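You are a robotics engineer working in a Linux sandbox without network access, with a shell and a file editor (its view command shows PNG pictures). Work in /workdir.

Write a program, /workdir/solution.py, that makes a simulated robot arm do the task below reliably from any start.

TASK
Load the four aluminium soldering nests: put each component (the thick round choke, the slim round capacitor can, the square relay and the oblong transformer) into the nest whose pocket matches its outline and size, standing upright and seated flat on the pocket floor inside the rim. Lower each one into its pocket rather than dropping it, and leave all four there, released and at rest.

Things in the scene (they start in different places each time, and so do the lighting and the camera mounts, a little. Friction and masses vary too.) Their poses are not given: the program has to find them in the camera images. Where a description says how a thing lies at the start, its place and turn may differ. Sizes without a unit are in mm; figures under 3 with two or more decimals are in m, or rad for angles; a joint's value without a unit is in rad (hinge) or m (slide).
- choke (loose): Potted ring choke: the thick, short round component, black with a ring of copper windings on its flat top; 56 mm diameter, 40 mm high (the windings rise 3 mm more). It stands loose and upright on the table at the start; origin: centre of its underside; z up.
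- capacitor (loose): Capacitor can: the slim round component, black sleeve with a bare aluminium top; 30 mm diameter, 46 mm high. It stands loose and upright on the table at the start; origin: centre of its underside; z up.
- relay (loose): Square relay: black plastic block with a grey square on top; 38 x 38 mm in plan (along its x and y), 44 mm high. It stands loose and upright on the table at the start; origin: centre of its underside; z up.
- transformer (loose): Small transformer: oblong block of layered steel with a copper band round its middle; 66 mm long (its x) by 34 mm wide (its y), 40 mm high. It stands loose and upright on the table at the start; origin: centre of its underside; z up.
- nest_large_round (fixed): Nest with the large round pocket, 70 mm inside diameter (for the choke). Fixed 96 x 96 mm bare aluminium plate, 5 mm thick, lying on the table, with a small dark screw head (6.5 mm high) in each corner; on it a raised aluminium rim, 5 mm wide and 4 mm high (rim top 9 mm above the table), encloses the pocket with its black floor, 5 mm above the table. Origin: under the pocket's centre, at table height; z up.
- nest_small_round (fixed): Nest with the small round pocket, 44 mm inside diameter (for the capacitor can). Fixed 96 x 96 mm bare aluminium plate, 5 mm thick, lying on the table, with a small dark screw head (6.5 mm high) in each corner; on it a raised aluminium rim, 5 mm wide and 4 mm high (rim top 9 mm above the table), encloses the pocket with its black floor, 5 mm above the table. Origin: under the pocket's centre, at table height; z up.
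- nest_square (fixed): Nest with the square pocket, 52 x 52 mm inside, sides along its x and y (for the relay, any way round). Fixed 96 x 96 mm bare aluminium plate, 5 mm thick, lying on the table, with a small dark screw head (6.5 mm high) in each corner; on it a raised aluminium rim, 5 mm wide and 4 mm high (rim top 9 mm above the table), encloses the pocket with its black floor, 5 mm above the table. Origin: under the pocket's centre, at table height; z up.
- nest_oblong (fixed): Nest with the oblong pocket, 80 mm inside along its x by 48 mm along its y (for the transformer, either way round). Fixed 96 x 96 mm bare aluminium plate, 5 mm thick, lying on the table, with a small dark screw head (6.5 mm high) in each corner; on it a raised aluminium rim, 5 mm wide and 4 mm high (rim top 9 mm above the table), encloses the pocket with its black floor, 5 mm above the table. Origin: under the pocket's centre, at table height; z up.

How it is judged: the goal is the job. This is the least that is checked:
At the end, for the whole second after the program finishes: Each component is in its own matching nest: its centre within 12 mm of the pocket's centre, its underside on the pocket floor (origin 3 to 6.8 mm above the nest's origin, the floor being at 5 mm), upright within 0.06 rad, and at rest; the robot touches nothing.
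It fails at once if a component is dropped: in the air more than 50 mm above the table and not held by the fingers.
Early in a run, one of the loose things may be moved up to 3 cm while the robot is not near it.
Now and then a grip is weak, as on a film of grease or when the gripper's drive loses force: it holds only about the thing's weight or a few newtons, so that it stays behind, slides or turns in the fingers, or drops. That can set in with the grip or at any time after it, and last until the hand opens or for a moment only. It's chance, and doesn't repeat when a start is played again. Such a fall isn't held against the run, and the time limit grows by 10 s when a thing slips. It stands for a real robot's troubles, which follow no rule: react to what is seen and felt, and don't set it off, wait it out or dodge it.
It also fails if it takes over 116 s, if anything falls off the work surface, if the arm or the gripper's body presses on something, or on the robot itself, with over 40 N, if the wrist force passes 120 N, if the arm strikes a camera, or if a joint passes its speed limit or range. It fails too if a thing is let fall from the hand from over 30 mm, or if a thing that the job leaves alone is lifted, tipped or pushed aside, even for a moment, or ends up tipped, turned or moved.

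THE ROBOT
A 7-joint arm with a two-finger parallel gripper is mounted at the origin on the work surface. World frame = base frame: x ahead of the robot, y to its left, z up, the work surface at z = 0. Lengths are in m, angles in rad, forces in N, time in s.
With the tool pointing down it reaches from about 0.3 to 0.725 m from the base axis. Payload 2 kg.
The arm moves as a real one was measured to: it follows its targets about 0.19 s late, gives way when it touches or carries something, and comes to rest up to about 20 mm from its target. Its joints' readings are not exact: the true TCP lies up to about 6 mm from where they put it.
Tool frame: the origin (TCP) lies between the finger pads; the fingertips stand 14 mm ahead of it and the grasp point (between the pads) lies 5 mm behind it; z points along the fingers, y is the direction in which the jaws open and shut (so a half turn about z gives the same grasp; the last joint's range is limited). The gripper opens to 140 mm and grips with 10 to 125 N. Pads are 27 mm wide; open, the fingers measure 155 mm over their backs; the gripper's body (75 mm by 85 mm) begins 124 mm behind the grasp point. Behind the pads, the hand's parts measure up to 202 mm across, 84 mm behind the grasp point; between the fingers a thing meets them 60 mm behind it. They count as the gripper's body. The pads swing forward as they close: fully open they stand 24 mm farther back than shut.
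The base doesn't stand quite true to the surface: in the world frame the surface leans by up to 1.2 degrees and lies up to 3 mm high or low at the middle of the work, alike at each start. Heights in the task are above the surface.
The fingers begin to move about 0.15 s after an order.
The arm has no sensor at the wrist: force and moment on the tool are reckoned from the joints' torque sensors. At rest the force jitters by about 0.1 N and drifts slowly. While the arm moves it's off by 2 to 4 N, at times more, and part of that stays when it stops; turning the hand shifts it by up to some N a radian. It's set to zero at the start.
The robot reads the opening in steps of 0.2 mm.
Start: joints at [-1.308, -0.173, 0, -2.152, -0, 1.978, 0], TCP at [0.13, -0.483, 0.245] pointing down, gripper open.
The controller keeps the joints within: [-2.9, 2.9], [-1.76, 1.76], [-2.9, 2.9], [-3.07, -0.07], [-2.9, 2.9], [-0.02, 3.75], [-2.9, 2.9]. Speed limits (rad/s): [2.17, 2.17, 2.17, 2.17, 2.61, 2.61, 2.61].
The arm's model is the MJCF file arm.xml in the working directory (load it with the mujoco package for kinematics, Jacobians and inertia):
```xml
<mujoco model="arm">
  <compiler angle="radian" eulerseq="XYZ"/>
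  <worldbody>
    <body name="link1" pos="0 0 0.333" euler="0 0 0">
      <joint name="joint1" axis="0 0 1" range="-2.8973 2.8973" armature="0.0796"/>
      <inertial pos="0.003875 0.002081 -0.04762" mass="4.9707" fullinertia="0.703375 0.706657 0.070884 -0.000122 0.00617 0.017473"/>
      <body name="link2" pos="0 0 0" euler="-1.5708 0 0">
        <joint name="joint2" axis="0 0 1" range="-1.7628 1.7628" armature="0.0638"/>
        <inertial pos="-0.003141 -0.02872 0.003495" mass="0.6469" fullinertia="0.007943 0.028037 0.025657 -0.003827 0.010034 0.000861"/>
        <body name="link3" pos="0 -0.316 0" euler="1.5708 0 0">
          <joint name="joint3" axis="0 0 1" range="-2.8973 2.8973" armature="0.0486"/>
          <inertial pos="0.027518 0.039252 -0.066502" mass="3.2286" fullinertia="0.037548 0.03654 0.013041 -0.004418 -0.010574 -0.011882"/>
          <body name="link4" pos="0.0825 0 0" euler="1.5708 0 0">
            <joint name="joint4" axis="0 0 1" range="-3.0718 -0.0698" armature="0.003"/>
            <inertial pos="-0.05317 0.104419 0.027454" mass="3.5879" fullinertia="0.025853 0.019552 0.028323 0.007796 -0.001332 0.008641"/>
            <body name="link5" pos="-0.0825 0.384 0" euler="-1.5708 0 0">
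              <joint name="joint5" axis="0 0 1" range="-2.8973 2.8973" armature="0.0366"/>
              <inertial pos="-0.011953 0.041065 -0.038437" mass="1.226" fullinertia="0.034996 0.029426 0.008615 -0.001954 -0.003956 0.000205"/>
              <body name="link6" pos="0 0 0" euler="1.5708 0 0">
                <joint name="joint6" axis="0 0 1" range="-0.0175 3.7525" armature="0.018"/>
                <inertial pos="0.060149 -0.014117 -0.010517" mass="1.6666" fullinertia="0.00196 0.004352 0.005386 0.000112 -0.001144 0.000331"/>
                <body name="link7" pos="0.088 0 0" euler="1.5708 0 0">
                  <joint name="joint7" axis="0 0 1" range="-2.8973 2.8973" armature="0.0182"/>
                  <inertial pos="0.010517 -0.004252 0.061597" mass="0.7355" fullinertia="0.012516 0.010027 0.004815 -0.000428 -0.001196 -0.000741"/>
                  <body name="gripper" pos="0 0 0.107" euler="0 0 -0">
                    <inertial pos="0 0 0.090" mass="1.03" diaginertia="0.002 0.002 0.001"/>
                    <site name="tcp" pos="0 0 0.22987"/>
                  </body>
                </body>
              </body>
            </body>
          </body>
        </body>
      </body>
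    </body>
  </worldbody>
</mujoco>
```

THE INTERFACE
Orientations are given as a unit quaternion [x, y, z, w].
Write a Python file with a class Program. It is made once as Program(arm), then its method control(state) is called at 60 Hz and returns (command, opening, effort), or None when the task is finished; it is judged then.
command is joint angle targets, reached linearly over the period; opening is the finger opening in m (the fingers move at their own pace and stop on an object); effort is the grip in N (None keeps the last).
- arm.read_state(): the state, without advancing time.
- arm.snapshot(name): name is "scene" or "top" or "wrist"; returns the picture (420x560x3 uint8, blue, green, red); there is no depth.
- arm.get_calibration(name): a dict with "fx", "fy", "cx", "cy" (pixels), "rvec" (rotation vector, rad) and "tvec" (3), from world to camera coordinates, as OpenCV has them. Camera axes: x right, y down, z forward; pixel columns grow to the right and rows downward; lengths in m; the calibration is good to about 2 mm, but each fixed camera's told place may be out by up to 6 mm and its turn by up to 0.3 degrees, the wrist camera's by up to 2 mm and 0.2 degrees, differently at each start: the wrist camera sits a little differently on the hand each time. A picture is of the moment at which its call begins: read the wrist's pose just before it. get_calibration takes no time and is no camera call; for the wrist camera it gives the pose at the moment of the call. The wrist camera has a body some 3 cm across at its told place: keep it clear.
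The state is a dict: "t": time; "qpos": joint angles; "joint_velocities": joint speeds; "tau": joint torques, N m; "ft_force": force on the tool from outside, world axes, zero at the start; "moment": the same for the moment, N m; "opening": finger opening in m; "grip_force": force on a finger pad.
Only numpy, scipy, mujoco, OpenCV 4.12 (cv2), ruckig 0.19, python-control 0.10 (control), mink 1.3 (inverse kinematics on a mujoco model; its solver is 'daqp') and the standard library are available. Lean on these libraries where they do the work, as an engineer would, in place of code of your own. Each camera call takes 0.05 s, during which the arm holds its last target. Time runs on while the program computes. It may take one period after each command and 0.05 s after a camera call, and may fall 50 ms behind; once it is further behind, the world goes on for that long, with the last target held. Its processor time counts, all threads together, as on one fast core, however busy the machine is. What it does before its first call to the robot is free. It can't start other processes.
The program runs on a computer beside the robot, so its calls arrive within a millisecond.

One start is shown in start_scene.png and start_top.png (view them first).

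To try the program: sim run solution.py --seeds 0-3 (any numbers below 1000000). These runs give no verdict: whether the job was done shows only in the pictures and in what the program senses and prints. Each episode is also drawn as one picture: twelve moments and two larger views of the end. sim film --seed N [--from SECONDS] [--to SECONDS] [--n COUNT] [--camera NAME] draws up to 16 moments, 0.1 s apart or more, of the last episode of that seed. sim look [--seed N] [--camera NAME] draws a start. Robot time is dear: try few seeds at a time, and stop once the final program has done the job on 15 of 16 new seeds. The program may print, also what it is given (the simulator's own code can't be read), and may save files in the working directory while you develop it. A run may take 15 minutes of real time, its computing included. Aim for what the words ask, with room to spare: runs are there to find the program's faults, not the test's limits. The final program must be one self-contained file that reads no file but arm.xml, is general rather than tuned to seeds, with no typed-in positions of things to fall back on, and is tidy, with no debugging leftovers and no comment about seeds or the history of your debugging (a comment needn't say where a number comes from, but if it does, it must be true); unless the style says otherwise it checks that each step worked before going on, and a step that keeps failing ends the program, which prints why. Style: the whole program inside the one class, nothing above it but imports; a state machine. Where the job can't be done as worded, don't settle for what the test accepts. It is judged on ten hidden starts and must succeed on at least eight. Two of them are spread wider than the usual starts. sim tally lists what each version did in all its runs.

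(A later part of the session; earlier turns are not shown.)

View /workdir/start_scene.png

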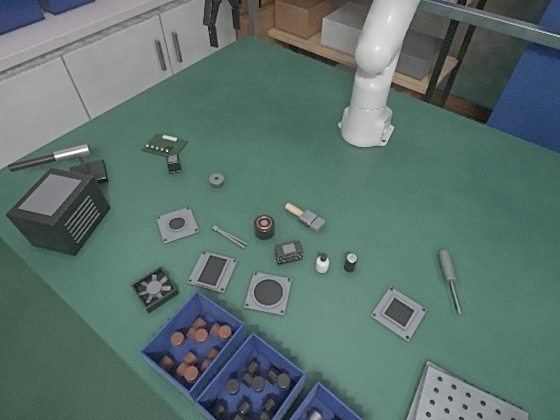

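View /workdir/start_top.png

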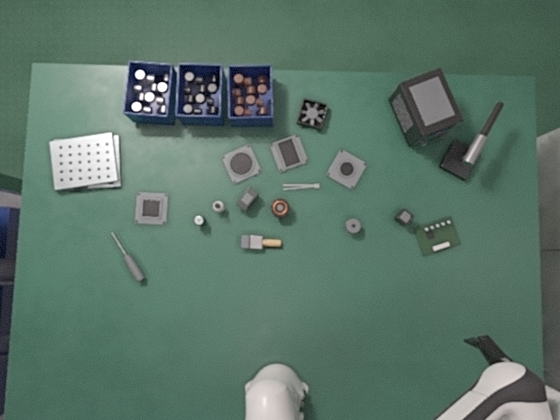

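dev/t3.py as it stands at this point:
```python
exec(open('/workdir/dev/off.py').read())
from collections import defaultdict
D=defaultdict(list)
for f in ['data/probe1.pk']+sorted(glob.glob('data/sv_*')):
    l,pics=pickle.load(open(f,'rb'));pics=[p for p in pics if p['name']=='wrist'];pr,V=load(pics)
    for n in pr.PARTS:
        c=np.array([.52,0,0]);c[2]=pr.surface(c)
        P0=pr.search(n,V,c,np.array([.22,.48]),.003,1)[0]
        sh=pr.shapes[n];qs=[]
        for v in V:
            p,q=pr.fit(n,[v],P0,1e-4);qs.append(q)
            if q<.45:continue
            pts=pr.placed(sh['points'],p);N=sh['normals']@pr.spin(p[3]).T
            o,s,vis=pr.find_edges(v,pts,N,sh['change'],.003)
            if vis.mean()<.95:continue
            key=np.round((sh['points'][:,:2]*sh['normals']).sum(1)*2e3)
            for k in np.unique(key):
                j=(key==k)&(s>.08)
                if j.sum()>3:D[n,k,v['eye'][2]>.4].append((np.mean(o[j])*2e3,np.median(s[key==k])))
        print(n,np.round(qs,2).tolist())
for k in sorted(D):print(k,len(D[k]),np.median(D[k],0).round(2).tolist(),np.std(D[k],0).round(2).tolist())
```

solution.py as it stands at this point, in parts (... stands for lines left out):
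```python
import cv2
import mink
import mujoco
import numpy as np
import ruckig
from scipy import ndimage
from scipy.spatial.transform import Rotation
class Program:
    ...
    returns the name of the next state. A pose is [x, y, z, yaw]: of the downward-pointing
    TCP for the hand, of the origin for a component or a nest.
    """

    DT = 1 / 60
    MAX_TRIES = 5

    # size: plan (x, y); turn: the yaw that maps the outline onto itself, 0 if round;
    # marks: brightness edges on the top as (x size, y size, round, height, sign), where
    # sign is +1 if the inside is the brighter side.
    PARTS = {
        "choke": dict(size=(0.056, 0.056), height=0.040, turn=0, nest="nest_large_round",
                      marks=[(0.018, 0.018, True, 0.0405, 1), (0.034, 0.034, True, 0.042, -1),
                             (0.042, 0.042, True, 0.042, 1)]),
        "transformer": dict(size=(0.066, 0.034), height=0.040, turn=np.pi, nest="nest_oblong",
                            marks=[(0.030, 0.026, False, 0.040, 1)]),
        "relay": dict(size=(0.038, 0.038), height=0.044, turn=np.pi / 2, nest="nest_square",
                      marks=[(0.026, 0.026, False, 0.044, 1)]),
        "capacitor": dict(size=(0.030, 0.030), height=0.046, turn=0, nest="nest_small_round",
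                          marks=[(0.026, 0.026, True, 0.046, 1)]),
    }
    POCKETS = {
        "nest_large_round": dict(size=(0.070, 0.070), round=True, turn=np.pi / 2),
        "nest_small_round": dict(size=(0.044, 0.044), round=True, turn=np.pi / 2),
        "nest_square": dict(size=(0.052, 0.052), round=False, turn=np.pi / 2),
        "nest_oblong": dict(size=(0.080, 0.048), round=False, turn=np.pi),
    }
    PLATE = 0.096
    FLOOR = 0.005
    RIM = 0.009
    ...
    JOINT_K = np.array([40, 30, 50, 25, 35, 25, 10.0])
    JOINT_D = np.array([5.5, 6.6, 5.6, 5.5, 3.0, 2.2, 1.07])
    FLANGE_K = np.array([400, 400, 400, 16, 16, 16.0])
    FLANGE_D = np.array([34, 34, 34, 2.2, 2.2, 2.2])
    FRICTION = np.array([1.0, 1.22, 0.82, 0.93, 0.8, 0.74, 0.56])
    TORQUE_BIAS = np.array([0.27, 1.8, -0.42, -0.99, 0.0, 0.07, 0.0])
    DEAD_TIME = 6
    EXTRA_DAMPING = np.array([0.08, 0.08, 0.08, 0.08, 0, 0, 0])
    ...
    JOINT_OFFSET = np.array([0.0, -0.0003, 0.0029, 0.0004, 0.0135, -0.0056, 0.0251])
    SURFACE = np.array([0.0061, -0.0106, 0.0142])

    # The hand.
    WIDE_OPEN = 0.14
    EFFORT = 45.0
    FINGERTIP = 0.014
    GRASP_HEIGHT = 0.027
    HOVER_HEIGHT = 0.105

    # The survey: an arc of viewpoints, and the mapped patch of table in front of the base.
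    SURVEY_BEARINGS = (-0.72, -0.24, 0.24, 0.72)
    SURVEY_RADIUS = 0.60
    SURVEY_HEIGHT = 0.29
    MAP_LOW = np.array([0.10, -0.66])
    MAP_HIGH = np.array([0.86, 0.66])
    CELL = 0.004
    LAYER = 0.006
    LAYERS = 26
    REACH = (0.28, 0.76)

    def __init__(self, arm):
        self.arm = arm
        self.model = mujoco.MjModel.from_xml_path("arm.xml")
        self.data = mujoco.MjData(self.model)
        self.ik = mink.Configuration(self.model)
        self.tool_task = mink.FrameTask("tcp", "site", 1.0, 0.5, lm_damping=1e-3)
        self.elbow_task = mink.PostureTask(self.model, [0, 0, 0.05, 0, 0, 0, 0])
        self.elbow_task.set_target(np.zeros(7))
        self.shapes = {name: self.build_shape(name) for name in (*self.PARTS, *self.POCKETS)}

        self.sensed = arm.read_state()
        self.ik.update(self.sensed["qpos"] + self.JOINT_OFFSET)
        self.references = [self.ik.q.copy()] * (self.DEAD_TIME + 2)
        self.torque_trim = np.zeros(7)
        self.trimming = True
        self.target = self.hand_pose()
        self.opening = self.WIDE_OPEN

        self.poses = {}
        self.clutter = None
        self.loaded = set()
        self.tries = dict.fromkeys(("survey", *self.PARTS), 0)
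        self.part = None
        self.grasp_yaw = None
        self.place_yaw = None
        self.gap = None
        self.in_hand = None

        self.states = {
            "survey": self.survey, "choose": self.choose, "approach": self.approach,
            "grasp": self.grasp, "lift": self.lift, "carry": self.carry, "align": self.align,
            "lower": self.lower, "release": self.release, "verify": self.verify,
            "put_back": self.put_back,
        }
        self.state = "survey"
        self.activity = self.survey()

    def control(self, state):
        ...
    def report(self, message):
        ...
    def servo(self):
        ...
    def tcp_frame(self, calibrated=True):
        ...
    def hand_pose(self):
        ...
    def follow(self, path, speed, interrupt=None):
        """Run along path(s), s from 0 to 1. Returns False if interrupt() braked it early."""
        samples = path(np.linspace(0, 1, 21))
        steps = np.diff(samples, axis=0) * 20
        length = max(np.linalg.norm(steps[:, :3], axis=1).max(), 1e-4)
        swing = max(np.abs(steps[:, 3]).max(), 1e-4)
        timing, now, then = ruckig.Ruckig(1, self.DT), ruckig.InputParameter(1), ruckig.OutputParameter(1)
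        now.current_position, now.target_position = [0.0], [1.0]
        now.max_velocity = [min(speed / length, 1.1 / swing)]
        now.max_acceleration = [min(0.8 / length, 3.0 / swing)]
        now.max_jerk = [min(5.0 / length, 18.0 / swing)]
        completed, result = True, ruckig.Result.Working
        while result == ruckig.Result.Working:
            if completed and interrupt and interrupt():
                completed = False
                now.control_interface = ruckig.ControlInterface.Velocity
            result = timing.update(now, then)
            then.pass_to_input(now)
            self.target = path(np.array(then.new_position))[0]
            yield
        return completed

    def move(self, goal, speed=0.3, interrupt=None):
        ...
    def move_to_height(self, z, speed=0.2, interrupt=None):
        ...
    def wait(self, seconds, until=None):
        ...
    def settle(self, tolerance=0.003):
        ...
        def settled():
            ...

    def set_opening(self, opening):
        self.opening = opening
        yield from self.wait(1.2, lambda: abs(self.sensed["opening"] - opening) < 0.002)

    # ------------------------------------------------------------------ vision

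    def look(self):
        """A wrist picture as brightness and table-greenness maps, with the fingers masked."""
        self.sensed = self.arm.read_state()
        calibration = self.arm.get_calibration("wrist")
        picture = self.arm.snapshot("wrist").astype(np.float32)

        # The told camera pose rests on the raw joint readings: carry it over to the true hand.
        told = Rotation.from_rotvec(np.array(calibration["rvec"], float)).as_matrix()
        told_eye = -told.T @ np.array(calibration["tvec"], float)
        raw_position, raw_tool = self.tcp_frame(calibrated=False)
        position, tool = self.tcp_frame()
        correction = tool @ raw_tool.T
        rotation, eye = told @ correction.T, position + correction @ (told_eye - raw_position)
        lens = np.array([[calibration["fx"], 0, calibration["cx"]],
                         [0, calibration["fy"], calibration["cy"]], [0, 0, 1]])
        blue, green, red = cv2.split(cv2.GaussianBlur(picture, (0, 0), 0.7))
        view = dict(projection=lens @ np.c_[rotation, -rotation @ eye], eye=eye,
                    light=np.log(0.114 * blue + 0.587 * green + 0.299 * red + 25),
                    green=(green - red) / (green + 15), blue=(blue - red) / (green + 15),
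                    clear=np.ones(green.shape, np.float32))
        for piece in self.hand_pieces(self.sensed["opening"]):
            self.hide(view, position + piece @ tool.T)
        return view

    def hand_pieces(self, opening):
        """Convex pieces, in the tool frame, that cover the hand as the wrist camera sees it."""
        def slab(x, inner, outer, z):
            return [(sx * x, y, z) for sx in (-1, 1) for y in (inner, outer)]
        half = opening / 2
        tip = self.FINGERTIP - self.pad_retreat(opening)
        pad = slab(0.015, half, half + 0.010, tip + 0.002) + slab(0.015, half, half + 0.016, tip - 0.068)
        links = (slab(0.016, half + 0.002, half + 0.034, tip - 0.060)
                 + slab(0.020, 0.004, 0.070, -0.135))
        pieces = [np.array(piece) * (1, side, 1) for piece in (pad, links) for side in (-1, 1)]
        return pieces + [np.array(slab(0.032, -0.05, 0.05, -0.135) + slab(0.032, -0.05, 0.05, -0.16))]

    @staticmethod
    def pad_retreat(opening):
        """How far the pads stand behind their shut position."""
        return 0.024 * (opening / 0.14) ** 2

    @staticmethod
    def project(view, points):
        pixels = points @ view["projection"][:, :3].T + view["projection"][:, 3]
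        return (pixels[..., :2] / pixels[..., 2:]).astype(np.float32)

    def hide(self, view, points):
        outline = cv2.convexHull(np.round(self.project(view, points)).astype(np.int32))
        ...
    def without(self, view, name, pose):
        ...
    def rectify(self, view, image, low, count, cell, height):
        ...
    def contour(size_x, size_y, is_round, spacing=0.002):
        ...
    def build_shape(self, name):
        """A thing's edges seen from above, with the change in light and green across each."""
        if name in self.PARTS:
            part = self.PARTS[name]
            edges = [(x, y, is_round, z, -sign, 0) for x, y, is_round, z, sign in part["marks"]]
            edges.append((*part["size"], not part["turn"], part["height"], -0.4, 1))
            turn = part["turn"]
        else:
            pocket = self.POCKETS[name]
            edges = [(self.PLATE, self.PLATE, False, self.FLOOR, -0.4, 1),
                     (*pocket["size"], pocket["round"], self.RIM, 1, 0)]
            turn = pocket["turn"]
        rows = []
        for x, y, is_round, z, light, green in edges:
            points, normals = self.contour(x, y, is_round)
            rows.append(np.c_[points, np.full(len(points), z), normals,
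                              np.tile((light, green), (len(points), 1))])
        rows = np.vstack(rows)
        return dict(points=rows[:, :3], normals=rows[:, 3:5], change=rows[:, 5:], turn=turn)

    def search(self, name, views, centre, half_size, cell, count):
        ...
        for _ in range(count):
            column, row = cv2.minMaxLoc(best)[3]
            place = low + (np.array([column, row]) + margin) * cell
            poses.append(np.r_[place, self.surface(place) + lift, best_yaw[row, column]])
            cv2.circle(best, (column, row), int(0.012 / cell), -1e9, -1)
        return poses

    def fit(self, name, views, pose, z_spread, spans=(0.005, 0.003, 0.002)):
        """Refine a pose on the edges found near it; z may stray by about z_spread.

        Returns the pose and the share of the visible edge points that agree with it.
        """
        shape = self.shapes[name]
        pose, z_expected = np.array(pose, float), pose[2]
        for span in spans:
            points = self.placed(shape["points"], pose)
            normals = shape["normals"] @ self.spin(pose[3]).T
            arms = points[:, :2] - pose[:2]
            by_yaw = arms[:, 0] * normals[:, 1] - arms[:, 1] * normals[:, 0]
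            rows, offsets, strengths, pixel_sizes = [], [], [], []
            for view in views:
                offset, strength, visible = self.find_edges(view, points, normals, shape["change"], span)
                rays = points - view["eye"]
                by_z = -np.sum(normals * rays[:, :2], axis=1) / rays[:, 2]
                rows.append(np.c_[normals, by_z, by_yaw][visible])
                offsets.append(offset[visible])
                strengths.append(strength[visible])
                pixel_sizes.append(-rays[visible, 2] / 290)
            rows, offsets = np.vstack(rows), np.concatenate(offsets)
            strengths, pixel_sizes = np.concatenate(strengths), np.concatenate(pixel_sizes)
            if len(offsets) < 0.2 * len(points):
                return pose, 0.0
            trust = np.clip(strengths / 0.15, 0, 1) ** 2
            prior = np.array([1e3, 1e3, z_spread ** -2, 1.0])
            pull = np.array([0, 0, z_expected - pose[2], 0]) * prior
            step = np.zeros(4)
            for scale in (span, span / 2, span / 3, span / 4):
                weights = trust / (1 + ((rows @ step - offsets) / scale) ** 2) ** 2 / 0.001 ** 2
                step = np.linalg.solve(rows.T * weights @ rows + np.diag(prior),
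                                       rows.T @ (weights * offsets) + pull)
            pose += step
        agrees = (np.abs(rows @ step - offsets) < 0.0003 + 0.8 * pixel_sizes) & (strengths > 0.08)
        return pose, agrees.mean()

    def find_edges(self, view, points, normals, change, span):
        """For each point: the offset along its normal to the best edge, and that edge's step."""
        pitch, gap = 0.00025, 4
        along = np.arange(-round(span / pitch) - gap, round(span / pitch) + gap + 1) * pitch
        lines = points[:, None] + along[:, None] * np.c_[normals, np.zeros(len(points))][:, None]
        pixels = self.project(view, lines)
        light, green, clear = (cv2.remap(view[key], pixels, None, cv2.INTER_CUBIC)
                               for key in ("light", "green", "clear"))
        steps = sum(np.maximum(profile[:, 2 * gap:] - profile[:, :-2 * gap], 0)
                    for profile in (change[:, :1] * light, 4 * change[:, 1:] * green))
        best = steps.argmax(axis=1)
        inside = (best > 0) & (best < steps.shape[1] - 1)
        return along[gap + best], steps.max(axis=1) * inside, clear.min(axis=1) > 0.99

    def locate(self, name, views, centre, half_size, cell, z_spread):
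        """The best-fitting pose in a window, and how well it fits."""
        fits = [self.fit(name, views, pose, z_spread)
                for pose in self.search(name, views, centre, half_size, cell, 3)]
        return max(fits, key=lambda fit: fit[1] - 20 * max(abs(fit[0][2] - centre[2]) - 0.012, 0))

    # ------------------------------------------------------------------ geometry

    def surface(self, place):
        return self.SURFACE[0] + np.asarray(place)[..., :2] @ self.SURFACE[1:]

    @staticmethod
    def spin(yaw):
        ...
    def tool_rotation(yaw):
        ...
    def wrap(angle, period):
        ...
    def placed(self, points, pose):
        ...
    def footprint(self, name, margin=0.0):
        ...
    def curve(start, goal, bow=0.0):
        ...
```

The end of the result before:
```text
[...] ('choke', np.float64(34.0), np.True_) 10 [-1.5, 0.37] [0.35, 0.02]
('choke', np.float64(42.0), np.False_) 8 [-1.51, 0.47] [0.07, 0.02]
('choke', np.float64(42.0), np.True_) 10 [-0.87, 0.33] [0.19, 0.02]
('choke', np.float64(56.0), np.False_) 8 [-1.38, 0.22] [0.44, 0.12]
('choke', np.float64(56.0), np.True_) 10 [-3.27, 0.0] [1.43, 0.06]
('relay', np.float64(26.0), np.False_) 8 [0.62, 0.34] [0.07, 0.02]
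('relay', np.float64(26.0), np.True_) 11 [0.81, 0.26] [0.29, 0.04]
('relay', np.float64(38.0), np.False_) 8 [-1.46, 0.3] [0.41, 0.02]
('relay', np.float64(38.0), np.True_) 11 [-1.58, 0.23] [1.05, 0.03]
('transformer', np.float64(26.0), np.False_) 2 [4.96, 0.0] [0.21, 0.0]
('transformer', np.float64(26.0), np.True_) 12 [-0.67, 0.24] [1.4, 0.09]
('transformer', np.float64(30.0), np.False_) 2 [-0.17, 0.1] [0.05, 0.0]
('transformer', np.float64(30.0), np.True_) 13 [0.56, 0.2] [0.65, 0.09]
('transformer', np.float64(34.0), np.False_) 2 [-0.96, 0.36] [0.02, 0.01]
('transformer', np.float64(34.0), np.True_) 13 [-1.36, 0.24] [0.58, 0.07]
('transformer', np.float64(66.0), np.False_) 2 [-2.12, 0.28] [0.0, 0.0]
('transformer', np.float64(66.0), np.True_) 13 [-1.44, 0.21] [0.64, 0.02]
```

```bash
cd /workdir; cat > dev/edit3.py <<'E'
s=open('solution.py').read()
def rep(a,b,n=1):
    global s
    assert s.count(a)==n,(a,s.count(a)); s=s.replace(a,b)
def between(a,b,new):
    global s
    i=s.index(a);j=s.index(b,i);s=s[:i]+new+s[j:]
between('    # size: plan','    POCKETS','''    # size: plan (x, y); turn: the yaw that maps the outline onto itself, 0 if round.
    # edges: what the camera sees on the top, as (x size, y size, round, height, and how
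    # brightness and greenness change on crossing it outwards).
    PARTS = {
        "choke": dict(size=(0.056, 0.056), height=0.040, turn=0, nest="nest_large_round",
                      edges=[(0.0185, 0.0185, True, 0.0405, -1, 0), (0.0335, 0.0335, True, 0.042, 1, 0),
                             (0.0405, 0.0405, True, 0.042, -1, 0), (0.0545, 0.0545, True, 0.040, 0, 1)]),
        "transformer": dict(size=(0.066, 0.034), height=0.040, turn=np.pi, nest="nest_oblong",
                            edges=[(0.0300, 0.0255, False, 0.040, -1, 0),
                                   (0.0645, 0.0330, False, 0.040, -0.4, 1)]),
        "relay": dict(size=(0.038, 0.038), height=0.044, turn=np.pi / 2, nest="nest_square",
                      edges=[(0.0265, 0.0265, False, 0.044, -1, 0), (0.0365, 0.0365, False, 0.044, 0, 1)]),
        "capacitor": dict(size=(0.030, 0.030), height=0.046, turn=0, nest="nest_small_round",
                          edges=[(0.0257, 0.0257, True, 0.046, -1, 0), (0.0280, 0.0280, True, 0.046, 0, 1)]),
    }
''')
between('            part = self.PARTS[name]\n            edges =','        else:\n            pocket','''            edges, turn = self.PARTS[name]["edges"], self.PARTS[name]["turn"]
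''')
between('    def look(self)','    def hand_pieces','''    def look(self, camera="wrist"):
        """A picture as brightness and colour maps, with a mask of what the hand leaves clear."""
        self.sensed = self.arm.read_state()
        calibration = self.arm.get_calibration(camera)
        picture = self.arm.snapshot(camera).astype(np.float32)
        rotation = Rotation.from_rotvec(np.array(calibration["rvec"], float)).as_matrix()
        eye = -rotation.T @ np.array(calibration["tvec"], float)
        position, tool = self.tcp_frame()
        if camera == "wrist":
            # The told pose rests on the raw joint readings: carry it over to the true hand.
            raw_position, raw_tool = self.tcp_frame(calibrated=False)
            correction = tool @ raw_tool.T
            rotation, eye = rotation @ correction.T, position + correction @ (eye - raw_position)
        lens = np.array([[calibration["fx"], 0, calibration["cx"]],
                         [0, calibration["fy"], calibration["cy"]], [0, 0, 1]])
        blue, green, red = cv2.split(cv2.GaussianBlur(picture, (0, 0), 0.7))
        view = dict(projection=lens @ np.c_[rotation, -rotation @ eye], eye=eye, focal=lens[0, 0],
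                    light=np.log(0.114 * blue + 0.587 * green + 0.299 * red + 25),
                    green=(green - red) / (green + 15), blue=(blue - red) / (green + 15),
                    clear=np.ones(green.shape, np.float32), hand=self.hand_pose())
        if camera == "wrist":
            for piece in self.hand_pieces(self.sensed["opening"]):
                self.hide(view, position + piece @ tool.T)
        return view

''')
rep('slab(0.020, 0.004, 0.070, -0.135))','slab(0.020, 0.008, 0.095, -0.135))')
rep('''pose, z_spread, spans=(0.005, 0.003, 0.002)):
        """Refine a pose on the edges found near it; z may stray by about z_spread.

        Returns the pose and the share of the visible edge points that agree with it.
        """
        shape = self.shapes[name]
        pose, z_expected = np.array(pose, float), pose[2]
        for span in spans:
''','''pose):
FIT''')
between('    def fit(','    def find_edges','''    def fit(self, name, view, pose, on_table=True, least_seen=0.8):
        """Refine x, y and yaw of a pose on the edges found near it.

        Returns the pose and the share of the visible edge points that agree with it.
        Edges that show only against the green table are left out unless on_table.
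        """
        shape = self.shapes[name]
        used = on_table | (shape["change"][:, 0] != 0)
        pose = np.array(pose, float)
        for span in (0.005, 0.003, 0.002):
            points = self.placed(shape["points"][used], pose)
            normals = shape["normals"][used] @ self.spin(pose[3]).T
            offsets, strengths, seen = self.find_edges(view, points, normals, shape["change"][used], span)
            if seen.mean() < least_seen:
                return pose, 0.0
            arms = points[:, :2] - pose[:2]
            rows = np.c_[normals, arms[:, 0] * normals[:, 1] - arms[:, 1] * normals[:, 0]]
            trust = seen * np.clip(strengths / 0.15, 0, 1) ** 2
            step = np.zeros(3)
            for scale in (span, span / 2, span / 3, span / 4):
                weighted = rows.T * trust / (1 + ((rows @ step - offsets) / scale) ** 2) ** 2
                step = np.linalg.solve(weighted @ rows + np.diag([0.1, 0.1, 1e-5]), weighted @ offsets)
            pose[[0, 1, 3]] += step
        pixel = (view["eye"][2] - points[0, 2]) / view["focal"]
        agrees = (np.abs(rows @ step - offsets) < 0.0003 + 0.8 * pixel) & (strengths > 0.08)
        return pose, agrees[seen].mean()

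''')
between('    def locate(','    # ------------------------------------------------------------------ geometry','''    def candidates(self, name, views, centre, half_size, cell, count, **how):
        """(quality, pose) for the likeliest places in a window, best first.

        The best single view counts for half, so a thing that moved between views is still found.
        """
        found = []
        for guess in self.search(name, views, centre, half_size, cell, count):
            fits = [self.fit(name, view, guess, **how) for view in views]
            shares = [share for _, share in fits if share] or [0.0]
            pose = max(fits, key=lambda fit: fit[1])[0]
            found.append(((max(shares) + np.mean(shares)) / 2, pose))
        return sorted(found, key=lambda candidate: -candidate[0])

    def find_near(self, name, view, pose, radius, **how):
        """The thing's pose if this view shows it near the given one, else None."""
        quality, found = self.candidates(name, [view], pose, radius, 0.0015, 2, **how)[0]
        if quality < self.MIN_QUALITY:
            return None
        found[3] = pose[3] + self.wrap(found[3] - pose[3], self.shapes[name]["turn"])
        return found

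    def identify(self, names, views):
        """Find the named things anywhere in reach; no two of them may claim the same place."""
        centre = self.on_surface(np.r_[self.SEARCH_CENTRE, 0, 0])
        ranked = [(quality, name, pose) for name in names
                  for quality, pose in self.candidates(name, views, centre, self.SEARCH_HALF, 0.003, 5)]
        found = {}
        for quality, name, pose in sorted(ranked, key=lambda entry: -entry[0]):
            taken = any(np.hypot(*(pose - other)[:2]) < 0.028 for other in found.values())
            in_reach = self.REACH[0] < np.hypot(*pose[:2]) < self.REACH[1]
            if quality >= self.MIN_QUALITY and in_reach and name not in found and not taken:
                found[name] = pose
        return found

    def map_clutter(self, wrist_views, fixed_views):
        """Heights of all that isn't table, nest or component, carved out from the silhouettes."""
        cells = np.round((self.MAP_HIGH - self.MAP_LOW) / self.CELL)
        verdicts = ([self.table_verdict(view, 3) for view in wrist_views]
                    + [self.table_verdict(view, 7) for view in fixed_views])
        heights = np.zeros(cells[::-1].astype(int), np.float32)
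        for height in np.arange(1, self.LAYERS + 1) * self.LAYER:
            # The fixed cameras are too coarse for thin things lying flat.
            views = wrist_views + (fixed_views if height > 0.015 else [])
            votes = np.array([self.rectify(view, verdict, self.MAP_LOW, cells, self.CELL, height - self.LAYER / 2)
                              for view, verdict in zip(views, verdicts)])
            heights[(votes.min(axis=0) > -0.5) & ((votes > 0.5).sum(axis=0) >= min(2, len(views) - 3))] = height
        for name, pose in self.poses.items():
            self.stamp(heights, name, pose, 0.010, 0.0)
        return cv2.morphologyEx(heights, cv2.MORPH_OPEN, np.ones((2, 2)), anchor=(0, 0))

    @staticmethod
    def table_verdict(view, grow):
        """Per pixel: -1 for bare table, +1 for something on it, 0 if the hand hides it."""
        green, blue = view["green"], view["blue"]
        table = (view["clear"] > 0) & (green > 0.08)
        usual_green, blue_share = np.median(green[table]), np.median(blue[table] / green[table])
        thing = (green < 0.55 * usual_green) | (np.abs(blue - blue_share * green) > 0.06)
        thing = cv2.dilate((thing * view["clear"]).astype(np.float32), np.ones((grow, grow)))
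        return (2 * thing - 1) * view["clear"]

''')
rep('cv2.morphologyEx(heights, cv2.MORPH_OPEN, np.ones((2, 2)), anchor=(0, 0))','ndimage.grey_opening(heights, 2)')
rep('''    REACH = (0.28, 0.76)
''','''    REACH = (0.28, 0.76)
    SEARCH_CENTRE = np.array([0.49, 0.0])
    SEARCH_HALF = np.array([0.26, 0.52])
    MIN_QUALITY = 0.45
''')
rep('''    @staticmethod
    def spin(''','''    def on_surface(self, pose, height=0.0):
        return np.r_[pose[:2], self.surface(pose) + height, pose[3]]

    def compose(self, frame, pose):
        """The world pose of a pose given relative to frame."""
        return frame + np.r_[self.spin(frame[3]) @ pose[:2], pose[2:]]

    def relative(self, frame, pose):
        offset = pose - frame
        return np.r_[self.spin(-frame[3]) @ offset[:2], offset[2:]]

    @staticmethod
    def spin(''')
rep('#STATES\n','''
    def survey(self):
        """Find the nests and the components, and map everything else as clutter."""
        if not self.try_again("survey"):
            return "failed"
        self.opening = self.WIDE_OPEN
        fixed_views = [self.look("top"), self.look("scene")] if self.clutter is None else []
        if self.target[2] < 0.2:
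            yield from self.move_to_height(0.2)
        views = []
        for bearing in self.SURVEY_BEARINGS[::1 if self.target[1] < 0 else -1]:
            place = self.SURVEY_RADIUS * self.spin(bearing)[:, 0]
            yield from self.move(np.r_[place, self.SURVEY_HEIGHT, bearing], 0.4)
            yield from self.settle()
            views.append(self.look())
        for group in (self.POCKETS, self.PARTS):
            self.poses.update(self.identify([name for name in group if name not in self.poses], views))
        missing = [name for name in self.shapes if name not in self.poses]
        if missing:
            self.report(f"can't find {', '.join(missing)} standing upright")
            return "survey"
        if self.clutter is None:
            self.clutter = self.map_clutter(views, fixed_views)
        return "choose"

    def choose(self):
        """Take up the nearest component that isn't loaded yet."""
        waiting = [name for name in self.PARTS if name not in self.loaded]
        if not waiting:
            self.report("all four components are seated")
            return "done"
        self.part = min(waiting, key=lambda name: np.hypot(*(self.poses[name] - self.target)[:2]))
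        yield
        return "approach"

    def approach(self):
        """Hover over the component and measure its pose from close by."""
        if not self.try_again(self.part):
            return "failed"
        self.opening = self.WIDE_OPEN
        for _ in range(3):
            self.plan_grasp()
            expected = self.poses[self.part]
            yield from self.travel(np.r_[expected[:2], 0, self.grasp_yaw])
            yield from self.settle()
            if not self.refresh(self.look()):
                self.report(f"the {self.part} isn't where it was")
                del self.poses[self.part]
                return "survey"
            if np.hypot(*(self.poses[self.part] - expected)[:2]) < 0.012:
                self.plan_grasp()
                return "grasp"
            self.report(f"the {self.part} has moved")
        return "approach"

    def grasp(self):
        """Straddle the component, close on it, and note where it sits in the hand."""
        pose = self.poses[self.part]
        self.opening = self.width + 2 * self.gap
        yield from self.move(np.r_[pose[:2], self.target[2], self.grasp_yaw], 0.15)
        yield from self.set_opening(self.opening)
        yield from self.settle()
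        if not (yield from self.move_to_height(pose[2] + self.GRASP_HEIGHT, 0.09, self.force_guard(9.0))):
            self.report(f"the fingers met something on the way down to the {self.part}")
            yield from self.withdraw()
            return "approach"
        yield from self.settle()
        self.opening = 0.0
        yield from self.wait(1.0, lambda: self.sensed["grip_force"] > 0.6 * self.EFFORT)
        yield from self.wait(0.2)
        view = self.look()
        held, share = self.fit(self.part, view, pose, on_table=False, least_seen=0.3)
        if not self.gripping() or share < self.MIN_QUALITY:
            self.report(f"no proper grip on the {self.part} (opening {self.sensed['opening']:.4f} m)")
            return "put_back"
        self.in_hand = self.relative(view["hand"], held)
        return "lift"

    def lift(self):
        """Raise the component a little and check that it came along."""
        yield from self.move_to_height(self.target[2] + self.CARRY_HEIGHTS[0], 0.1)
        yield from self.settle()
        if not self.still_in_place(self.look()):
            self.report(f"the {self.part} slipped on lifting")
            return "put_back"
        return "carry"

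    def carry(self):
        """Take the component to just above its nest, as low as the way allows."""
        goal = self.hand_for_nest(self.CARRY_HEIGHTS[0])
        height, bow = self.plan_route(goal, self.CARRY_HEIGHTS, carrying=True)
        start, end = (self.on_surface(pose, height - self.in_hand[2]) for pose in (self.target, goal))
        self.report(f"the {self.part} travels {height * 1000:.0f} mm above the table")
        for path in (self.curve(self.target, start), self.curve(start, end, bow), self.curve(end, goal)):
            if not (yield from self.follow(path, 0.22, lambda: not self.gripping())):
                self.report(f"the {self.part} fell from the fingers")
                return "put_back"
        return "align"

    def align(self):
        """Centre the component over the pocket, measuring both in one picture."""
        nest = self.PARTS[self.part]["nest"]
        for _ in range(3):
            yield from self.settle(0.0015)
            view = self.look()
            if not self.still_in_place(view):
                self.report(f"the {self.part} slipped on the way")
                return "put_back"
            held = self.compose(view["hand"], self.in_hand)
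            pose, share = self.fit(nest, self.without(view, self.part, held), self.poses[nest], least_seen=0.2)
            if share > 0.6 and np.hypot(*(pose - self.poses[nest])[:2]) < 0.006:
                self.poses[nest] = pose
            goal = self.hand_for_nest(self.CARRY_HEIGHTS[0])
            error = np.hypot(*(goal - view["hand"])[:2])
            yield from self.move(goal, 0.05)
            if error < 0.004:
                return "lower"
        self.report(f"can't centre the {self.part} over its pocket")
        return "put_back"

    def lower(self):
        """Set the component down on the pocket floor."""
        touched = yield from self.set_down(self.hand_for_nest(self.FLOOR)[2])
        if not touched:
            self.report(f"felt no firm touchdown of the {self.part}")
        return "release"

    def release(self):
        self.poses[self.part] = self.on_surface(self.compose(self.hand_pose(), self.in_hand), self.FLOOR)
        yield from self.withdraw()
        return "verify"

    def verify(self):
        """Check from above that the component stands inside the rim."""
        nest = self.PARTS[self.part]["nest"]
        yield from self.settle()
        view = self.look()
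        pose = self.find_near(self.part, view, self.poses[self.part], 0.012, on_table=False)
        if pose is None:
            self.report(f"the {self.part} isn't standing in its nest")
            return "approach"
        self.poses[self.part] = pose
        room = self.room_in_pocket(self.part, pose)
        self.report(f"the {self.part} stands {room * 1000:.1f} mm clear of the rim of {nest}")
        if room < self.MIN_ROOM:
            return "approach"
        self.loaded.add(self.part)
        return "choose"

    def put_back(self):
        """After a bad grip: set down whatever is still in the hand, and let go."""
        if self.gripping():
            yield from self.set_down(self.surface(self.target) + self.GRASP_HEIGHT)
        self.poses[self.part][:2] = self.target[:2]
        self.poses[self.part] = self.on_surface(self.poses[self.part])
        yield from self.withdraw()
        return "approach"

    # ------------------------------------------------------------------ steps and checks

    def try_again(self, what):
        self.tries[what] += 1
        if self.tries[what] > self.MAX_TRIES:
            self.report(f"giving up: {what} failed {self.MAX_TRIES} times")
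        return self.tries[what] <= self.MAX_TRIES

    def refresh(self, view):
        """Update the waiting components' poses; returns whether the current one was seen."""
        seen = set()
        for name in self.PARTS:
            if name in self.loaded or np.hypot(*(self.poses[name] - view["hand"])[:2]) > 0.2:
                continue
            on_nest = self.nest_under(self.poses[name]) is not None
            guess = self.on_surface(self.poses[name], self.FLOOR * on_nest)
            pose = self.find_near(name, view, guess, 0.042, on_table=not on_nest)
            if pose is not None:
                self.poses[name] = pose
                seen.add(name)
        return self.part in seen

    def nest_under(self, pose):
        for nest in self.POCKETS:
            if np.abs(self.relative(self.poses[nest], pose)[:2]).max() < self.PLATE / 2:
                return nest
        return None

    def gripping(self):
        return abs(self.sensed["opening"] - self.width) < 0.005

    def still_in_place(self, view):
        """Whether the component is still seen where it was gripped; tracks small shifts."""
        expected = self.compose(view["hand"], self.in_hand)
        held, share = self.fit(self.part, view, expected, on_table=False, least_seen=0.3)
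        if not self.gripping() or share < self.MIN_QUALITY or np.hypot(*(held - expected)[:2]) > 0.002:
            return False
        self.in_hand = self.relative(view["hand"], held)
        return True

    def room_in_pocket(self, name, pose):
        """The least distance from the component's outline to the rim, negative if over it."""
        nest = self.PARTS[name]["nest"]
        pocket = self.POCKETS[nest]
        outline = self.placed(self.footprint(name), self.relative(self.poses[nest], pose))[:, :2]
        if pocket["round"]:
            return pocket["size"][0] / 2 - np.linalg.norm(outline, axis=1).max()
        return (np.array(pocket["size"]) / 2 - np.abs(outline)).min()

    def hand_for_nest(self, height):
        """The hand pose that holds the component square over its pocket at this height."""
        part = self.PARTS[self.part]
        nest = self.poses[part["nest"]]
        yaw = self.place_yaw + self.wrap(nest[3] - self.in_hand[3] - self.place_yaw, part["turn"])
        return np.r_[nest[:2] - self.spin(yaw) @ self.in_hand[:2], nest[2] + height - self.in_hand[2], yaw]

    def force_guard(self, limit):
        """A test for an upward push that exceeds the present one by limit."""
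        rest = self.sensed["ft_force"][2]
        return lambda: self.sensed["ft_force"][2] - rest > limit

    def set_down(self, z):
        """Lower until the held component touches down, expected with the TCP at z."""
        pushed = self.force_guard(4.0)
        yield from self.move_to_height(min(z + 0.008, self.target[2]), 0.05, pushed)
        self.trimming = False
        yield from self.move_to_height(z - 0.006, 0.018, pushed)
        yield from self.wait(0.3, pushed)
        return pushed()

    def withdraw(self):
        """Open the fingers a little, then rise straight up to hover height."""
        self.target[2] = self.hand_pose()[2]
        self.trimming = True
        yield from self.set_opening(max(self.width + 2 * self.RELEASE_GAP, self.sensed["opening"]))
        yield from self.move_to_height(max(self.surface(self.target) + self.HOVER_HEIGHT, self.target[2]))

    def travel(self, goal):
        """Take the empty hand to hover height over the goal, clear of everything."""
        hover = self.on_surface(goal, self.HOVER_HEIGHT)
        if self.target[2] > 0.2:
            above = self.on_surface(goal, 0.17)
            yield from self.move(above, 0.4)
        else:
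            height, bow = self.plan_route(goal, self.TRAVEL_HEIGHTS, carrying=False)
            start, end = (self.on_surface(pose, height) for pose in (self.target, goal))
            yield from self.move(start)
            yield from self.follow(self.curve(start, end, bow), 0.35)
        yield from self.move(hover)

''')
rep('#PLANNING\n','''
    def stamp(self, heights, name, pose, margin, height):
        outline = (self.placed(self.footprint(name, margin), pose)[:, :2] - self.MAP_LOW) / self.CELL
        cv2.fillConvexPoly(heights, cv2.convexHull(np.round(outline).astype(np.int32)), height)

    def obstacles(self, skip=None, doubt=0.0):
        """Clutter and components as a height map; far, unloaded ones are widened by doubt."""
        heights = np.zeros_like(self.clutter)
        for name, part in self.PARTS.items():
            pose = self.poses[name]
            unsure = name not in self.loaded and np.hypot(*(pose - self.target)[:2]) > 0.15
            if name != skip:
                self.stamp(heights, name, pose, 0.002 + doubt * unsure, part["height"] + self.FLOOR)
        return np.maximum(heights, self.clutter)

    def clearance_test(self, heights):
        """A function giving the least level distance from any of the points to an obstacle."""
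        distances = {}

        def clearance(points):
            cells = np.round((points[:, :2] - self.MAP_LOW) / self.CELL).astype(int)
            column, row = np.clip(cells, 0, np.array(heights.shape[::-1]) - 1).T
            layers = np.clip((points[:, 2] - self.surface(points)) // self.LAYER, 0, self.LAYERS).astype(int)
            least = np.inf
            for layer in np.unique(layers):
                if layer not in distances:
                    free = (heights < (layer + 0.5) * self.LAYER).astype(np.uint8)
                    distances[layer] = cv2.distanceTransform(free, cv2.DIST_L2, 5) * self.CELL
                least = min(least, distances[layer][row, column][layers == layer].min())
            return least
        return clearance

    def hand_underside(self, opening):
        """Points on the downward faces of pads, knuckles and links, relative to the TCP."""
        half, tip = opening / 2, self.pad_retreat(opening) - self.FINGERTIP
        faces = ((0.014, half, half + 0.009, tip), (0.014, half, half + 0.016, tip + 0.035),
                 (0.018, half, half + 0.034, tip + 0.060), (0.038, 0.0, half + 0.045, 0.085))
        return np.array([(x, side * y, z) for width, inner, outer, z in faces for side in (-1, 1)
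                         for x in (-width, 0, width) for y in np.linspace(inner, outer, 3)])

    def plan_grasp(self):
        """Choose the yaws for picking and placing, and the finger gap, with room for the hand."""
        part, pose = self.PARTS[self.part], self.poses[self.part]
        nest = self.poses[part["nest"]]
        clearance = self.clearance_test(self.obstacles(skip=self.part))

        def cost(place, yaw, opening):
            twist = abs(yaw - np.arctan2(place[1], place[0]))
            if twist > self.MAX_TWIST:
                return np.inf
            hand = np.r_[place[:2], place[2] + self.GRASP_HEIGHT - 0.006, yaw]
            room = clearance(self.placed(self.hand_underside(opening), hand))
            return 0.002 * twist + max(0.025 - room, 0) ** 2 / 0.005

        options = []
        if part["turn"]:
            for quarter in range(-4, 5):
                across = self.wrap(pose[3], np.pi) + quarter * np.pi / 2
                yaws = self.wrap(nest[3], part["turn"]) + quarter * np.pi / 2 + np.arange(-6, 7) * part["turn"]
                options.append((across, part["size"][1 - quarter % 2], yaws))
        else:
            yaws = np.radians(np.arange(-135, 136, 15))
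            options = [(yaw, part["size"][0], yaws) for yaw in yaws]
        plans, place_costs = [], {}
        for grasp_yaw, width, place_yaws in options:
            for yaw in place_yaws:
                if (yaw, width) not in place_costs:
                    place_costs[yaw, width] = cost(nest + (0, 0, self.FLOOR, 0), yaw, width + 2 * self.RELEASE_GAP)
            place_cost, place_yaw = min((place_costs[yaw, width] + 0.002 * abs(yaw - grasp_yaw), yaw)
                                        for yaw in place_yaws)
            for gap, reluctance in ((0.011, 0.0), (0.007, 0.012)):
                total = (cost(pose, grasp_yaw, width + 2 * gap) + place_cost + reluctance + 0.5 * width
                         + 0.002 * abs(grasp_yaw - self.target[3]))
                plans.append((total, grasp_yaw, place_yaw, width, gap))
        _, self.grasp_yaw, self.place_yaw, self.width, self.gap = min(plans)

    def plan_route(self, goal, heights, carrying):
        """The height and sideways bow of the lowest, shortest path with room to spare."""
        if carrying:
            # Heights are those of the component's underside; leave it room to slide down.
            sag = (0, 0, 0.020)
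            load = self.placed(self.footprint(self.part), self.in_hand)
            body = np.r_[load, [self.in_hand[:3]], self.hand_underside(self.width)] - (0, 0, self.in_hand[2]) - sag
            clearance = self.clearance_test(self.obstacles(skip=self.part, doubt=0.03))
        else:
            body = self.hand_underside(self.WIDE_OPEN) - (0, 0, 0.015)
            clearance = self.clearance_test(self.obstacles())
        distance = np.hypot(*(goal - self.target)[:2])
        routes = []
        for bow in np.linspace(-1, 1, 11) * min(0.6 * distance, 0.2):
            poses = self.curve(self.on_surface(self.target), self.on_surface(goal), bow)(
                np.linspace(0, 1, int(distance / 0.012) + 8))
            radii = np.hypot(*poses[:, :2].T)
            if bow and (radii.min() < 0.31 or radii.max() > max(radii[0], radii[-1], 0.68)):
                continue
            swept = np.vstack([self.placed(body, pose) for pose in poses])
            for height in heights:
                squeeze = max(0.018 - clearance(swept + (0, 0, height)), 0)
                routes.append((height + 0.12 * abs(bow) + squeeze ** 2 / 0.001, height, bow))
        return min(routes)[1:]

''')
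rep('''    HOVER_HEIGHT = 0.105
''','''    HOVER_HEIGHT = 0.105
    RELEASE_GAP = 0.008
    MAX_TWIST = 2.2
    CARRY_HEIGHTS = (0.024, 0.042, 0.060, 0.078, 0.096, 0.120, 0.150)
    TRAVEL_HEIGHTS = (0.105, 0.135, 0.165, 0.195)
    MIN_ROOM = 0.0015
''')
rep('''        self.gap = None
''','''        self.width = None
        self.gap = None
''')
rep('''        length = max(np.linalg.norm(steps[:, :3], axis=1).max(), 1e-4)
        swing = max(np.abs(steps[:, 3]).max(), 1e-4)
''','''        length = max(np.linalg.norm(steps[:, :3], axis=1).max(), 1e-4)
        swing = max(np.abs(steps[:, 3]).max(), 1e-4)
        if length < 0.0003 and swing < 0.002:
            return True
''')
open('solution.py','w').write(s)
E
python dev/edit3.py
cat > dev/t4.py <<'E'
exec(open('/workdir/dev/off.py').read())
import matplotlib; matplotlib.use('Agg'); import matplotlib.pyplot as L
def survey_test(pics,ax):
    pr=P(Stub(pics[0]));W=[];F=[]
    for p in pics:
        pr.arm.p=p;(W if p['name']=='wrist' else F).append(pr.look(p['name']))
    t=time.process_time()
    for g in (pr.POCKETS,pr.PARTS): pr.poses.update(pr.identify(g,W))
    t1=time.process_time();pr.clutter=pr.map_clutter(W,F);t2=time.process_time()
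    c=pr.on_surface(np.r_[pr.SEARCH_CENTRE,0,0])
    for n in pr.shapes: print('  ',n,*['%.2f (%d %d)'%(q,p[0]*1e3,p[1]*1e3) for q,p in pr.candidates(n,W,c,pr.SEARCH_HALF,.003,5)[:4]])
    ax.imshow(pr.clutter.T*1e3,extent=[-.66,.66,.86,.1],vmax=130,cmap='turbo')
    for n,p in pr.poses.items(): o=pr.placed(pr.footprint(n),p);ax.plot(o[:,1],o[:,0],'w.',ms=1.5)
    for n in pr.PARTS:
        pr.part=n;t3=time.process_time();pr.plan_grasp();p=pr.poses[n];pr.target=np.r_[p[:2],p[2]+.027,pr.grasp_yaw];pr.in_hand=pr.relative(pr.target,p);t4=time.process_time()
        g=pr.hand_for_nest(.024);h,b=pr.plan_route(g,pr.CARRY_HEIGHTS,True);print(n,h,'%.2f'%b,pr.gap,pr.width,'%.2f %.2f'%(pr.grasp_yaw,g[3]),'cpu %.2f %.2f'%(t4-t3,time.process_time()-t4))
        o=pr.curve(pr.target,g,b)(np.linspace(0,1,30));ax.plot(o[:,1],o[:,0],'w',lw=.6)
        for x in(pr.target,g):o=pr.placed(pr.hand_underside(pr.width+2*pr.gap)[:18],x);ax.plot(o[:,1],o[:,0],'r.',ms=2)
    print('cpu',t1-t,t2-t1)
if __name__=='__main__':
  f,A=L.subplots(2,2,figsize=(19,11.5))
  for ax,fn in zip(A.ravel(),sys.argv[1:]):
    pics=pickle.load(open(fn,'rb'))[1];survey_test(pics[:6],ax)
  L.tight_layout();L.savefig('m.png')
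E
python dev/t4.py data/sv_*
```

View /workdir/m.png

```text
   choke 0.68 (563 35) 0.28 (407 209) 0.24 (554 -63) 0.22 (418 203)
   transformer 0.65 (554 -70) 0.51 (408 198) 0.35 (563 -61) 0.31 (494 154)
   relay 0.84 (411 202) 0.41 (561 -61) 0.39 (546 -77) 0.39 (552 -71)
   capacitor 0.98 (368 -311) 0.44 (516 120) 0.33 (551 -69) 0.30 (559 -61)
   nest_large_round 0.95 (467 -361) 0.70 (633 201) 0.69 (613 -219) 0.59 (560 343)
   nest_small_round 0.97 (560 343) 0.78 (612 -217) 0.73 (467 -361) 0.69 (633 201)
   nest_square 0.97 (634 201) 0.71 (467 -360) 0.64 (612 -217) 0.62 (560 343)
   nest_oblong 0.96 (613 -219) 0.70 (633 201) 0.61 (467 -360) 0.56 (560 343)
choke 0.024 0.00 0.011 0.056 -1.57 -1.57 cpu 0.02 0.04
transformer 0.12 0.00 0.011 0.034 0.87 0.34 cpu 0.01 0.03
relay 0.024 0.00 0.011 0.038 -0.46 -0.40 cpu 0.01 0.03
capacitor 0.024 0.00 0.011 0.03 -0.52 -0.52 cpu 0.01 0.05
cpu 0.7556973039999999 0.0739359089999998
   choke 0.57 (507 -188) 0.51 (500 -172) 0.21 (412 88) 0.21 (626 150)
   transformer 0.90 (417 84) 0.31 (632 138) 0.30 (629 126) 0.28 (626 151)
   relay 0.81 (359 282) 0.46 (415 98) 0.44 (420 83) 0.34 (458 302)
   capacitor 1.00 (433 -169) 0.40 (634 99) 0.35 (416 84) 0.33 (357 285)
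   nest_large_round 0.99 (569 9) 0.72 (618 -249) 0.67 (687 -87) 0.64 (488 205)
   nest_small_round 0.99 (488 205) 0.76 (688 -87) 0.74 (568 9) 0.73 (617 -249)
   nest_square 0.98 (617 -249) 0.71 (569 10) 0.65 (488 206) 0.64 (688 -87)
   nest_oblong 0.99 (688 -87) 0.75 (618 -249) 0.64 (569 10) 0.60 (488 205)
choke 0.15 -0.02 0.011 0.056 -1.83 -1.57 cpu 0.02 0.03
transformer 0.024 0.00 0.011 0.034 -1.20 0.08 cpu 0.01 0.05
relay 0.15 0.00 0.011 0.038 0.72 -0.28 cpu 0.01 0.06
capacitor 0.12 0.04 0.007 0.03 -1.05 -1.05 cpu 0.02 0.06
cpu 0.7324966950000005 0.07702295699999961
   choke 0.66 (503 353) 0.26 (633 -246) 0.23 (483 -315) 0.22 (491 -322)
   transformer 0.81 (484 -324) 0.44 (471 -313) 0.41 (444 -38) 0.34 (496 144)
   relay 0.87 (442 -37) 0.45 (485 -325) 0.40 (496 -328) 0.38 (474 -312)
   capacitor 0.89 (559 28) 0.33 (486 -323) 0.30 (444 -36) 0.24 (498 -333)
   nest_large_round 0.98 (487 -216) 0.68 (648 -93) 0.66 (643 144) 0.37 (657 -98)
   nest_small_round 0.97 (640 313) 0.75 (643 143) 0.73 (487 -216) 0.72 (649 -93)
   nest_square 0.99 (649 -93) 0.70 (487 -216) 0.65 (643 143) 0.37 (630 145)
   nest_oblong 0.98 (643 144) 0.75 (648 -93) 0.63 (486 -216) 0.54 (643 -105)
choke 0.024 0.00 0.011 0.056 -0.26 -1.31 cpu 0.01 0.04
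transformer 0.024 0.00 0.011 0.066 0.95 1.50 cpu 0.01 0.04
relay 0.12 -0.08 0.011 0.038 0.39 -0.48 cpu 0.01 0.03
capacitor 0.15 -0.04 0.011 0.03 0.26 0.52 cpu 0.01 0.03
cpu 0.6907903079999995 0.07212759600000052
   choke 0.60 (481 119) 0.25 (340 339) 0.24 (352 327) 0.24 (350 342)
   transformer 0.87 (444 -166) 0.49 (444 -150) 0.45 (446 -182) 0.42 (345 332)
   relay 0.83 (347 333) 0.47 (445 -152) 0.44 (446 -163) 0.41 (447 -180)
   capacitor 0.99 (353 -337) 0.34 (443 -185) 0.32 (444 -164) 0.32 (345 335)
   nest_large_round 0.96 (663 -54) 0.71 (562 375) 0.64 (560 -314) 0.59 (678 180)
   nest_small_round 0.93 (678 180) 0.74 (560 -314) 0.70 (663 -55) 0.69 (562 375)
   nest_square 0.98 (562 375) 0.66 (663 -55) 0.63 (560 -314) 0.62 (678 180)
   nest_oblong 0.99 (560 -314) 0.65 (562 375) 0.61 (663 -55) 0.58 (550 -319)
choke 0.024 0.00 0.011 0.056 -0.79 -1.05 cpu 0.03 0.05
transformer 0.15 -0.05 0.011 0.034 -1.45 0.43 cpu 0.01 0.06
relay 0.12 0.03 0.011 0.038 -1.36 0.21 cpu 0.01 0.06
capacitor 0.15 0.12 0.011 0.03 -0.79 -0.79 cpu 0.02 0.09
cpu 0.7656059929999994 0.1575135370000007
```

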